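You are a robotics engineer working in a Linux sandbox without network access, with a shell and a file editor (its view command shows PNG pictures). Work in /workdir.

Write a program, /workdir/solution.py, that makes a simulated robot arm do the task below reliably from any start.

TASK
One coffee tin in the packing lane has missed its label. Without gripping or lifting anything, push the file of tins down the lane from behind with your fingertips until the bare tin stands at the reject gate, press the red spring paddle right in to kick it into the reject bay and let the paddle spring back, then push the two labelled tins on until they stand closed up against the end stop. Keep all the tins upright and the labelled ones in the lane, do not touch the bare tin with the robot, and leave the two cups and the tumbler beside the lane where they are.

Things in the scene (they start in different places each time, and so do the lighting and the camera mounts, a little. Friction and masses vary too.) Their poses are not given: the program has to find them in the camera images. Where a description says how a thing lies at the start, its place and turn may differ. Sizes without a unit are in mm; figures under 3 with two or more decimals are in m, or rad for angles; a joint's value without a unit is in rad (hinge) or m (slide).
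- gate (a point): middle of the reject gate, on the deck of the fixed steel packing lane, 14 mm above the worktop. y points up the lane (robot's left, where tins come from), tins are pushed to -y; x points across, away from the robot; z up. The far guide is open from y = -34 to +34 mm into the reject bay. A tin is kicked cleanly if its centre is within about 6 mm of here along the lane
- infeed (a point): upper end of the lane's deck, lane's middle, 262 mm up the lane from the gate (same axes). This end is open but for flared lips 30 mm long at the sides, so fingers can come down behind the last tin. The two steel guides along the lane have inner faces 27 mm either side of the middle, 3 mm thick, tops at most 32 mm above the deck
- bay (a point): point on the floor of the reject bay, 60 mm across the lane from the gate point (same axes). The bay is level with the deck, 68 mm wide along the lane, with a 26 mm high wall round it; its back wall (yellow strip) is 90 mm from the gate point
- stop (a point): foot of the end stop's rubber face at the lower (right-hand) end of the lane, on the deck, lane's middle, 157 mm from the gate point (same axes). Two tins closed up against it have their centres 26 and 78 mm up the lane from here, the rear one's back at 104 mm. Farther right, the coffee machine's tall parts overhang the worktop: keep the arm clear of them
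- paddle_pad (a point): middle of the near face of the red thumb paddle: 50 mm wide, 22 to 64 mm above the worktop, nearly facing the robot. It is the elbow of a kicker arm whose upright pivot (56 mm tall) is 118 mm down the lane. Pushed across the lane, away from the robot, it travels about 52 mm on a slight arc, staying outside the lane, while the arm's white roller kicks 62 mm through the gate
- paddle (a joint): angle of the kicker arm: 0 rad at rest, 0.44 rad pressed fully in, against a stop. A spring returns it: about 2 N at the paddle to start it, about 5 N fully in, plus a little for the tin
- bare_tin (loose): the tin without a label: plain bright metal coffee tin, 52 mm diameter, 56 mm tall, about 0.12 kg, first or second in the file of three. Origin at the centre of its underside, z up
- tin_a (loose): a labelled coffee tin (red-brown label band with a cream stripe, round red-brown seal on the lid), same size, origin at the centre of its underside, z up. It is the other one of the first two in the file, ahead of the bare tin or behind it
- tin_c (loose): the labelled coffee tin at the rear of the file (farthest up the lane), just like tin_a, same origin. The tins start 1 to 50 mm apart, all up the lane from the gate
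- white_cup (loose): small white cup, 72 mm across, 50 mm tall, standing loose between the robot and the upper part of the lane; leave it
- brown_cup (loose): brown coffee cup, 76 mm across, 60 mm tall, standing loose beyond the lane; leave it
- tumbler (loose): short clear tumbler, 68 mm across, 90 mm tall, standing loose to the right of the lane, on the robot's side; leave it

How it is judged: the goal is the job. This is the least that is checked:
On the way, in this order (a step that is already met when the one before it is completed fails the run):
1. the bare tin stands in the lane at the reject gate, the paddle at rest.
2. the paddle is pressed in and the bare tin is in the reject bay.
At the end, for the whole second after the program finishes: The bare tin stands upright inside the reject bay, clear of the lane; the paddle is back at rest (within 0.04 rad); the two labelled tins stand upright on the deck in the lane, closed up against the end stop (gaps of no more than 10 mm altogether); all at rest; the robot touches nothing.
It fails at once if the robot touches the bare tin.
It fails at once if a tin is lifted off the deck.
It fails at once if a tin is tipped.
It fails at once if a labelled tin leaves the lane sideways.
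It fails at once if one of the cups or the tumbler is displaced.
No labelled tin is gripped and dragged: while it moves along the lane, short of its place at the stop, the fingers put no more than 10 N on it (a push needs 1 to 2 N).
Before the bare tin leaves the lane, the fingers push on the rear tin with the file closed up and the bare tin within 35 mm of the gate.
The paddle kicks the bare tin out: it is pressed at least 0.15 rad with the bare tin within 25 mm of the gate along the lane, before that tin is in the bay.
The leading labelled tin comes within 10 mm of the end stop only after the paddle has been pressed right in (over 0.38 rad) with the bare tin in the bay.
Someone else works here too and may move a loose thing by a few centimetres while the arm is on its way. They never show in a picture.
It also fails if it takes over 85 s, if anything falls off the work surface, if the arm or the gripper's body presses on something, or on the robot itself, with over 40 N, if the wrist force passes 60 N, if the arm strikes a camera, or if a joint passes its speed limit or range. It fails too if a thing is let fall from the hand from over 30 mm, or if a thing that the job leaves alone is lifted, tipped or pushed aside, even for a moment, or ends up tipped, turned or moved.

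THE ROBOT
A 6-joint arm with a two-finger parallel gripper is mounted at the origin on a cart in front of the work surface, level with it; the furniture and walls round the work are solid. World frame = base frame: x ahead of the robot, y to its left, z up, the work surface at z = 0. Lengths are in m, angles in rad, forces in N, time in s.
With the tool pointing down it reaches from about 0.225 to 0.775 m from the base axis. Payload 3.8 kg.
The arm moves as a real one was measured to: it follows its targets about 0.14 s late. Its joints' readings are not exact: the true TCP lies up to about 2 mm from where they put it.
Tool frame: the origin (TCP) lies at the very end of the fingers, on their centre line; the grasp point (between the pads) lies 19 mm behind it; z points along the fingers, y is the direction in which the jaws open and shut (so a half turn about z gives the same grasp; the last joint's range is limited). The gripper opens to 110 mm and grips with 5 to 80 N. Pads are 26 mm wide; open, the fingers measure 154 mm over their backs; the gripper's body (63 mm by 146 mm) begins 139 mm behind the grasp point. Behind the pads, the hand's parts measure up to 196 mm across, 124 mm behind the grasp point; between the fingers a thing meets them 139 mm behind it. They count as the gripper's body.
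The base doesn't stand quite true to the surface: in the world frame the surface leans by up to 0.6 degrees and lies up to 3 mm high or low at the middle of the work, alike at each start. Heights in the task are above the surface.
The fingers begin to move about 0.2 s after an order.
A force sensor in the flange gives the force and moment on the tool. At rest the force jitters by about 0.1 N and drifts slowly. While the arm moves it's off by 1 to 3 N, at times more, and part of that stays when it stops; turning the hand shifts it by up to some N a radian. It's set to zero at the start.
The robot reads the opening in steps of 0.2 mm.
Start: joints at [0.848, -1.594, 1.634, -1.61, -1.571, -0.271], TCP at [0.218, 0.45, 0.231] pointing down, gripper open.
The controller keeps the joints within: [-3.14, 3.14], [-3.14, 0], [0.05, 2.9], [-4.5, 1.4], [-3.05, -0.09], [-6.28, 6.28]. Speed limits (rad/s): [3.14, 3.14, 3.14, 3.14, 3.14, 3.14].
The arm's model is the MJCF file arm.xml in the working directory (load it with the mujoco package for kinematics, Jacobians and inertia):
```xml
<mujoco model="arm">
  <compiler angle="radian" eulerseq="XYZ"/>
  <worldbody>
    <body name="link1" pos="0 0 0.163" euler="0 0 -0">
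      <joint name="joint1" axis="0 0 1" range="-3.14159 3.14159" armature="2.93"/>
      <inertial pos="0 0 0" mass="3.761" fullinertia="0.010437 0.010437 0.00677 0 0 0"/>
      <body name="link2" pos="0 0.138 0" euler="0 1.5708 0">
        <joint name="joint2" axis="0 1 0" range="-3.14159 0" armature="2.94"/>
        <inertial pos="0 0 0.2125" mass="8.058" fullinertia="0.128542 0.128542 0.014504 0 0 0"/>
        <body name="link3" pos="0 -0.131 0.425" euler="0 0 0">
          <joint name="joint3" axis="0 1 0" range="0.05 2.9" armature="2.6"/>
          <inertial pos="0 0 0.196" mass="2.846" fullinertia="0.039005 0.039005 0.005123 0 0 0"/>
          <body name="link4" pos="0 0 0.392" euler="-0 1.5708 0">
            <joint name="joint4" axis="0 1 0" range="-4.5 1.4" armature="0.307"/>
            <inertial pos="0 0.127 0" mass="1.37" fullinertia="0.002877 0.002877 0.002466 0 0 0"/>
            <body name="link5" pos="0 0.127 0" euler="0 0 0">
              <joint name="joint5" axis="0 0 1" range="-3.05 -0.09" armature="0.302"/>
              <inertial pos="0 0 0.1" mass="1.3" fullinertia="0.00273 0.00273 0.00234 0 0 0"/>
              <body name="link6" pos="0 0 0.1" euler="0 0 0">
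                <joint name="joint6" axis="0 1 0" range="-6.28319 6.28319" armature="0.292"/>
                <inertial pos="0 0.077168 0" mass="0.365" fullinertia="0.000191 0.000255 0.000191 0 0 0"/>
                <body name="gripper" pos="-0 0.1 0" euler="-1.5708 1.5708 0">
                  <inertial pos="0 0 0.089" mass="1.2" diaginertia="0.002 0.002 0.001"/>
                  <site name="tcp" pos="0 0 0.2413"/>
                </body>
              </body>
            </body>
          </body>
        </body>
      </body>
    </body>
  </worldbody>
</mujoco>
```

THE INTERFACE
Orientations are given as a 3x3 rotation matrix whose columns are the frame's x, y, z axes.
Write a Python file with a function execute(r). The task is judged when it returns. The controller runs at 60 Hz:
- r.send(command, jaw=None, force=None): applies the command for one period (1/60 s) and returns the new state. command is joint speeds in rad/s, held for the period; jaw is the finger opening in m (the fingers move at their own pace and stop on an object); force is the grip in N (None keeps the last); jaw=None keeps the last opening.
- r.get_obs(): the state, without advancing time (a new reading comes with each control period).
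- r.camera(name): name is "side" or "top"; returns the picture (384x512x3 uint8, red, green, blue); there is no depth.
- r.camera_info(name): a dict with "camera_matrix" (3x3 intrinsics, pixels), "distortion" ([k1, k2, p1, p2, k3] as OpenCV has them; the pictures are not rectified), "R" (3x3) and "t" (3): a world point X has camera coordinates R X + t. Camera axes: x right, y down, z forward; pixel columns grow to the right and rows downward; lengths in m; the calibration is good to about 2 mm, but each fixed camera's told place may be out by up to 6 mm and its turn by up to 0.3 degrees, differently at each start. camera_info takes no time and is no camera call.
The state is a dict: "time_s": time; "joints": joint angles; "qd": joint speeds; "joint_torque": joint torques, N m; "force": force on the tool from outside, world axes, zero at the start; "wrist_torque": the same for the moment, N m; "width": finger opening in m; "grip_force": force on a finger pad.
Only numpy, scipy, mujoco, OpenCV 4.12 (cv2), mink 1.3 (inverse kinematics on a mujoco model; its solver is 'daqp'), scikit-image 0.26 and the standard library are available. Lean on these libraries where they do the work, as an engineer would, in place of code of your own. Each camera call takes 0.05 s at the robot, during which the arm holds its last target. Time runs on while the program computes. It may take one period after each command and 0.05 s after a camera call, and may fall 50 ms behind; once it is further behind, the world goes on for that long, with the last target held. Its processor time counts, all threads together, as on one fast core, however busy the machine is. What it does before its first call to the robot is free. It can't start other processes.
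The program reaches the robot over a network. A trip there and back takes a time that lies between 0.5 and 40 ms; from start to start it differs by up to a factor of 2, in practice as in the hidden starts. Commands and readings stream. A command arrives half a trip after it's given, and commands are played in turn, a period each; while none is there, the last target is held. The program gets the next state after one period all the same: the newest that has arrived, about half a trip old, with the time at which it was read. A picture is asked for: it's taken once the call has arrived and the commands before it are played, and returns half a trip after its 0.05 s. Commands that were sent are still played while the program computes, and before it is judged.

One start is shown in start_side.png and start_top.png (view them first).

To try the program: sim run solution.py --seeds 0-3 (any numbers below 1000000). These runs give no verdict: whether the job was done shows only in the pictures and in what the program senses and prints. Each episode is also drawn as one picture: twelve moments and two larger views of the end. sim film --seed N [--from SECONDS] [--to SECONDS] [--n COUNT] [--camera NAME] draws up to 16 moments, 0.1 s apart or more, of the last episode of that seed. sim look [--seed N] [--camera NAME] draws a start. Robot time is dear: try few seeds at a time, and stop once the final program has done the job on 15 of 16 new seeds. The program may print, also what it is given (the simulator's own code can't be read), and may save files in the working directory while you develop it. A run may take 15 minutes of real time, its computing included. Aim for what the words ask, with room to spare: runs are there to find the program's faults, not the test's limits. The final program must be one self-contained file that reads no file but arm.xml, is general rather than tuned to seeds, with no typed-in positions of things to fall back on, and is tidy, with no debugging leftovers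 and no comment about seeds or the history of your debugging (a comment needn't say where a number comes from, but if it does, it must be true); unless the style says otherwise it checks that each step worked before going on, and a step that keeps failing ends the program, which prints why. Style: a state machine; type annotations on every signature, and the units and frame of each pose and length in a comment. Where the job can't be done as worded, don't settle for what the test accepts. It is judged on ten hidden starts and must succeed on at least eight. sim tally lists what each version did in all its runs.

View /workdir/start_side.png

View /workdir/start_top.png

```bash
cd /workdir; ls -la; sim --help; sim run --help; sim look --help; sim film --help; nproc; python -V
```

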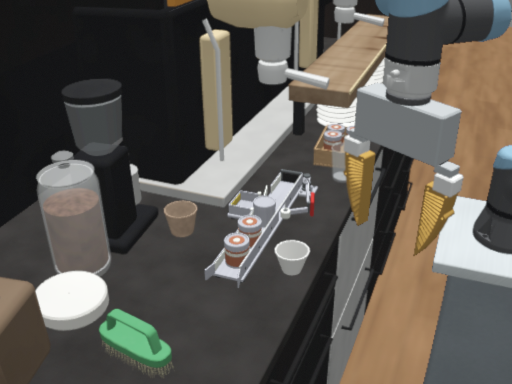

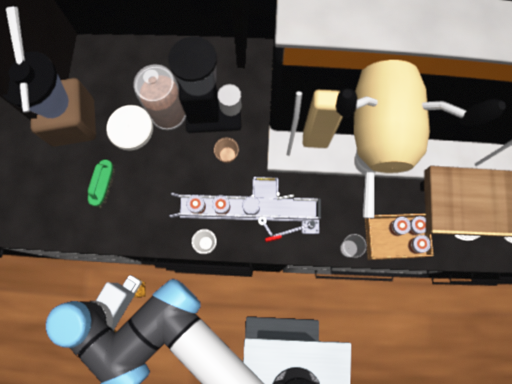

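```text
total 468
drwxr-xr-x  3 agent agent   4096 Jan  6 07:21 .
drwxr-xr-x 23 root  root    4096 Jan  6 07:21 ..
-rw-r--r--  1 agent agent   1907 Jan  1  1970 arm.xml
drwxr-xr-x  2 agent agent   4096 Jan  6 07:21 pics
-rw-r--r--  1 agent agent 224263 Jan  1  1970 start_side.png
-rw-r--r--  1 agent agent 236360 Jan  1  1970 start_top.png
usage: sim [-h] {run,look,film,tally} ...

positional arguments:
  {run,look,film,tally}

options:
  -h, --help            show this help message and exit
usage: sim run [-h] [--seeds SEEDS] [--film] program

positional arguments:
  program

options:
  -h, --help     show this help message and exit
  --seeds SEEDS
  --film
usage: sim look [-h] [--seed SEED] [--camera CAMERA]

options:
  -h, --help       show this help message and exit
  --seed SEED
  --camera CAMERA
usage: sim film [-h] [--seed SEED] [--from START] [--to STOP] [--n N]
                [--camera CAMERA]

options:
  -h, --help       show this help message and exit
  --seed SEED
  --from START
  --to STOP
  --n N
  --camera CAMERA
4
Python 3.13.15
```

```bash
cd /workdir; mkdir -p dev; cat > dev/grab.py <<'E'
import numpy as np, pickle, time, os
def execute(r):
    d={}
    for n in ("top","side"):
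        d[n]=[r.camera(n) for _ in range(2)]; d[n+"_info"]=r.camera_info(n)
    d['obs']=r.get_obs()
    print(d['top_info'],d['side_info'],d['obs'])
    k=len([f for f in os.listdir('dev') if f.startswith('g_')])
    pickle.dump(d,open(f'dev/g_{k}.pkl','wb'))
E
sim run dev/grab.py --seeds 0-1; ls dev pics; sim tally
python -c "
import cv2
a=cv2.imread('start_top.png')[150:280,160:380];cv2.imwrite('dev/a.png',cv2.resize(a,None,fx=6,fy=6,interpolation=cv2.INTER_CUBIC))
a=cv2.imread('start_side.png')[150:300,160:360];cv2.imwrite('dev/b.png',cv2.resize(a,None,fx=6,fy=6,interpolation=cv2.INTER_CUBIC))"
```

View /workdir/dev/a.png

View /workdir/dev/b.png

```text
seed 0: ran (1.51 s)
  peaks (forces smoothed over 0.04 s; joint_speed as a share of its limit): {'wrist_N': 0.02, 'joint_speed': 0.0}
  printed:
    {'camera_matrix': array([[442.64543508,   0.        , 256.43790324],
           [  0.        , 442.64543508, 197.83960753],
           [  0.        ,   0.        ,   1.        ]]), 'distortion': array([-0.13322454,  0.        ,  0.        ,  0.        ,  0.        ]), 'R': array([[-0.00464056, -0.99998489, -0.00294679],
           [-0.98019932,  0.00513206, -0.19794687],
           [ 0.197959  ,  0.00196986, -0.98020832]]), 't': array([0.16548137, 0.57012965, 1.25668711])} {'camera_matrix': array([[569.41791957,   0.        , 253.49651457],
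           [  0.        , 569.41791957, 193.81421457],
           [  0.        ,   0.        ,   1.        ]]), 'distortion': array([-0.18535012,  0.        ,  0.        ,  0.        ,  0.        ]), 'R': array([[-0.93229143, -0.36151872, -0.01170067],
           [-0.16964616,  0.46559878, -0.86858388],
           [ 0.31945715, -0.80778833, -0.49540402]]), 't': array([0.56323628, 0.07860817, 1.29235503])} {'time_s': 0.2083, 'joints': array([ 0.847704, -1.594296,  1.6338  , -1.610304, -1.5708  , -0.271296]), 'qd': array([ 0.00212722,  0.0020771 ,  0.00196503, -0.00337671, -0.00234867,
            0.00083564]), 'joint_torque': array([-1.21149362e-01, -2.35022053e+01, -2.45571741e+01, -2.79730795e+00,
           -1.07532309e-02, -7.60114069e-03]), 'force': array([-0.01125554,  0.01478306,  0.07072081]), 'wrist_torque': array([0.00613531, 0.00479204, 0.00741988]), 'grip_force': 0.0, 'width': 0.110547}
seed 1: ran (1.51 s)
  peaks (forces smoothed over 0.04 s; joint_speed as a share of its limit): {'wrist_N': 0.02, 'joint_speed': 0.0}
  printed:
    {'camera_matrix': array([[442.64543508,   0.        , 256.43790324],
           [  0.        , 442.64543508, 197.83960753],
           [  0.        ,   0.        ,   1.        ]]), 'distortion': array([-0.13322454,  0.        ,  0.        ,  0.        ,  0.        ]), 'R': array([[-1.90184751e-02, -9.99818988e-01, -5.36951836e-04],
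           [-9.84582088e-01,  1.88220369e-02, -1.73907573e-01],
           [ 1.73886200e-01, -2.77878369e-03, -9.84761833e-01]]), 't': array([0.15600455, 0.53614518, 1.26661028])} {'camera_matrix': array([[569.41791957,   0.        , 253.49651457],
           [  0.        , 569.41791957, 193.81421457],
           [  0.        ,   0.        ,   1.        ]]), 'distortion': array([-0.18535012,  0.        ,  0.        ,  0.        ,  0.        ]), 'R': array([[-0.93849647, -0.34524496, -0.00550406],
           [-0.17229123,  0.48204301, -0.85904032],
           [ 0.29923253, -0.805258  , -0.51187835]]), 't': array([0.55825774, 0.07278727, 1.31413905])} {'time_s': 0.2083, 'joints': array([ 0.847704, -1.594296,  1.6338  , -1.610304, -1.5708  , -0.271296]), 'qd': array([-0.00052149,  0.00030926, -0.00286379,  0.00410065,  0.00303384,
            0.00021681]), 'joint_torque': array([-7.62584077e-02, -2.34796267e+01, -2.45982659e+01, -2.80470806e+00,
           -5.01979733e-03, -1.16013319e-02]), 'force': array([-0.12661938,  0.02223343, -0.04275027]), 'wrist_torque': array([-0.00026279, -0.00160086,  0.00147409]), 'grip_force': 0.0, 'width': 0.110547}
2 run
dev:
g_0.pkl
g_1.pkl
grab.py

pics:
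version 1, dev/grab.py: 2 runs, on seeds 0-1; peak wrist force 0 N, highest fall 0 mm, largest shift of a thing to be left alone 0 mm
The program as it stands hasn't run.
```

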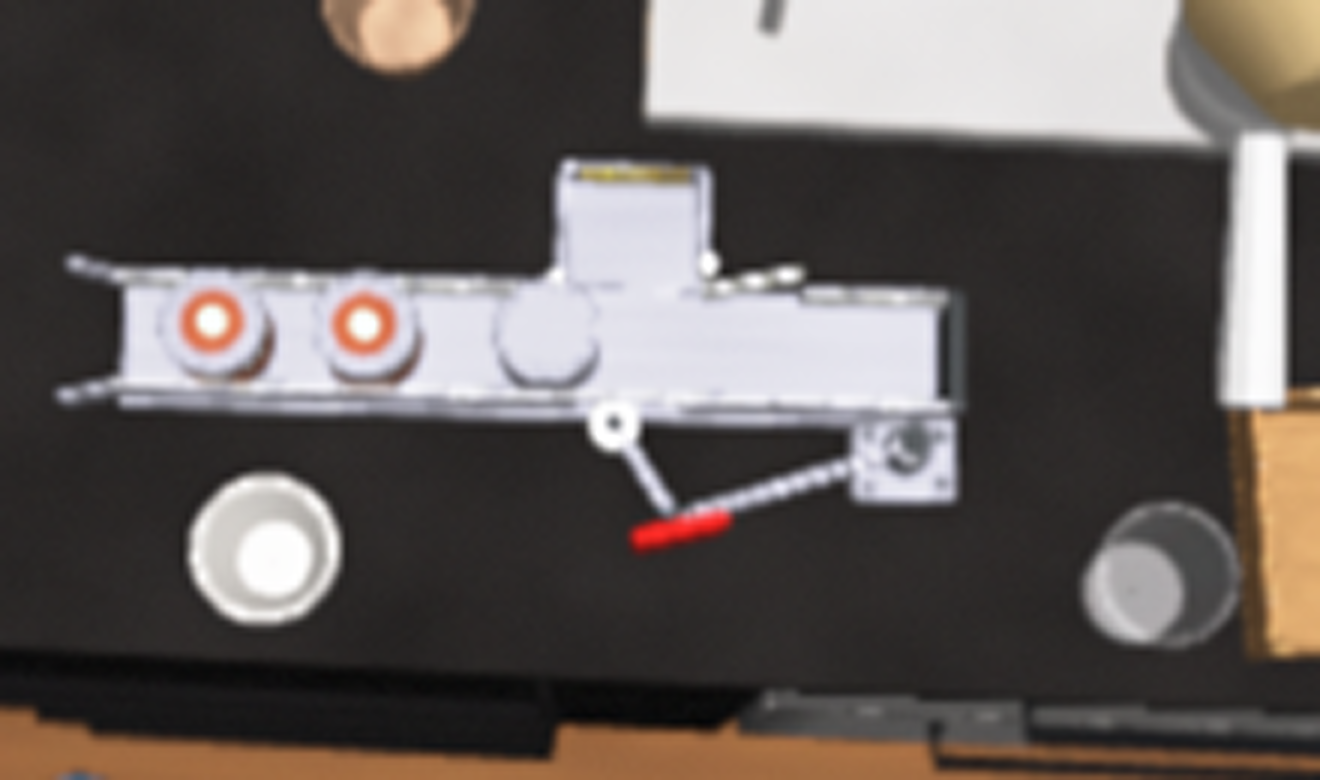

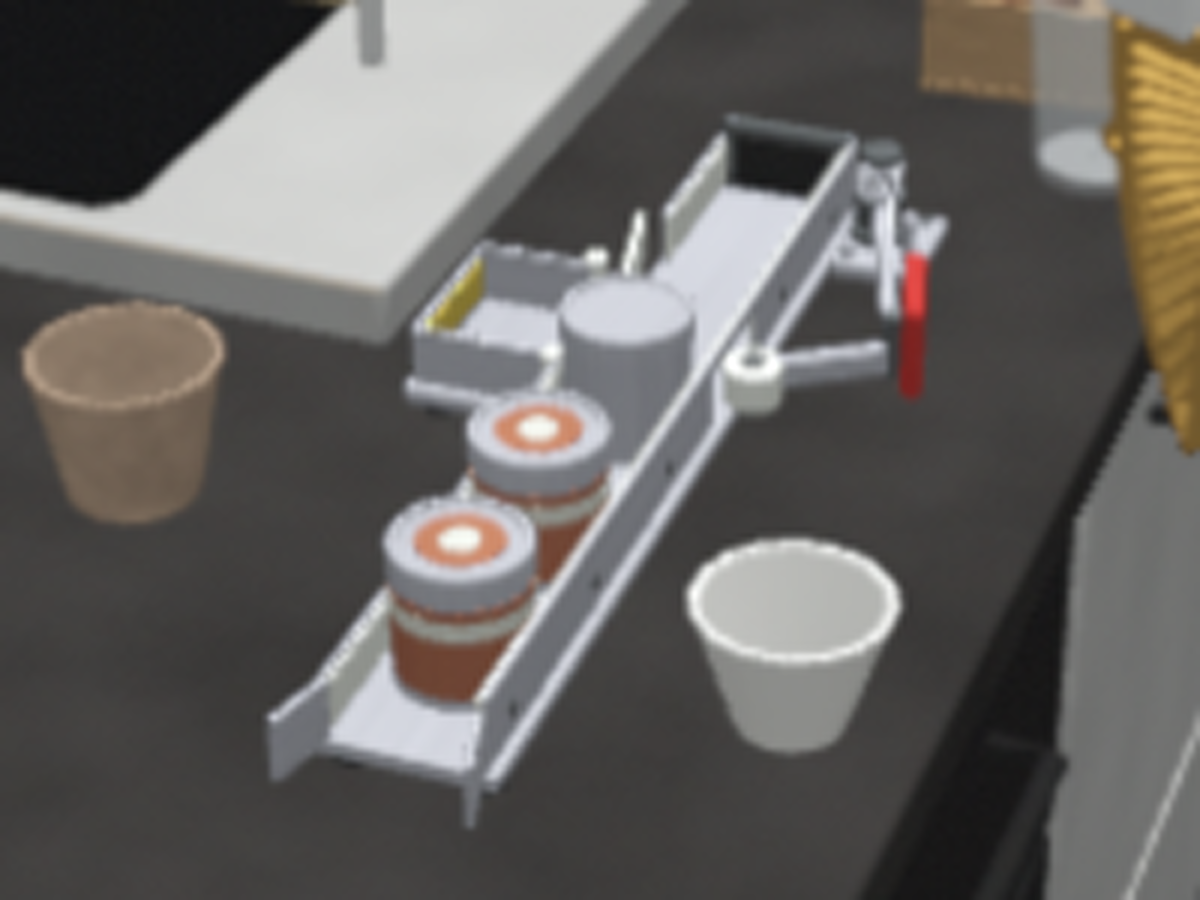

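```bash
cd /workdir; sed -i '/print/d' dev/grab.py; sim run dev/grab.py --seeds 2-9 | grep -c ran; cat > dev/rect.py <<'E'
import numpy as np, cv2, pickle
def proj(info,P):
    P=np.asarray(P,float); X=P@info['R'].T+info['t']; u=X[...,:2]/X[...,2:]
    u=u*(1+info['distortion'][0]*(u**2).sum(-1,keepdims=True)); K=info['camera_matrix']
    return u*[K[0,0],K[1,1]]+K[:2,2]
def rect(img,info,z,x0=.35,x1=.75,y0=-.25,y1=.5,s=.001):
    xs=np.arange(x1,x0,-s); ys=np.arange(y1,y0,-s)
    Y,X=np.meshgrid(ys,xs); p=proj(info,np.stack([X,Y,np.full_like(X,z)],-1)).astype(np.float32)
    return cv2.remap(img,p[...,0],p[...,1],cv2.INTER_CUBIC)
if __name__=='__main__':
    ims=[]
    for k in range(10):
        d=pickle.load(open(f'dev/g_{k}.pkl','rb'))
        for n in('top','side'): i=d[n+'_info']; print(n,(-i['R'].T@i['t']).round(3),end=' ')
        print(np.std(d['top'][0].astype(float)-d['top'][1]))
        ims.append(rect(d['top'][0],d['top_info'],.014))
    cv2.imwrite('dev/a.png',np.vstack([np.hstack(ims[i:i+2]) for i in range(0,10,2)])[...,::-1])
E
python dev/rect.py
```

View /workdir/dev/a.png

```text
8
top [0.311 0.16  1.345] side [0.126 1.211 0.715] 0.9699601753495363
top [0.311 0.149 1.341] side [0.143 1.216 0.738] 0.9668127998251059
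top [0.297 0.142 1.37 ] side [0.148 1.211 0.733] 1.0136154279942224
top [0.312 0.141 1.364] side [0.125 1.208 0.73 ] 0.9781719717154258
top [0.312 0.149 1.337] side [0.133 1.217 0.739] 1.0248762354605025
top [0.286 0.148 1.369] side [0.155 1.207 0.723] 1.0198883582255716
top [0.311 0.16  1.336] side [0.127 1.192 0.709] 1.0015433078354665
top [0.294 0.13  1.366] side [0.128 1.205 0.74 ] 0.9438873683821707
top [0.286 0.155 1.36 ] side [0.153 1.22  0.731] 1.032164103802185
top [0.283 0.143 1.367] side [0.143 1.192 0.723] 0.9990873259724451
```

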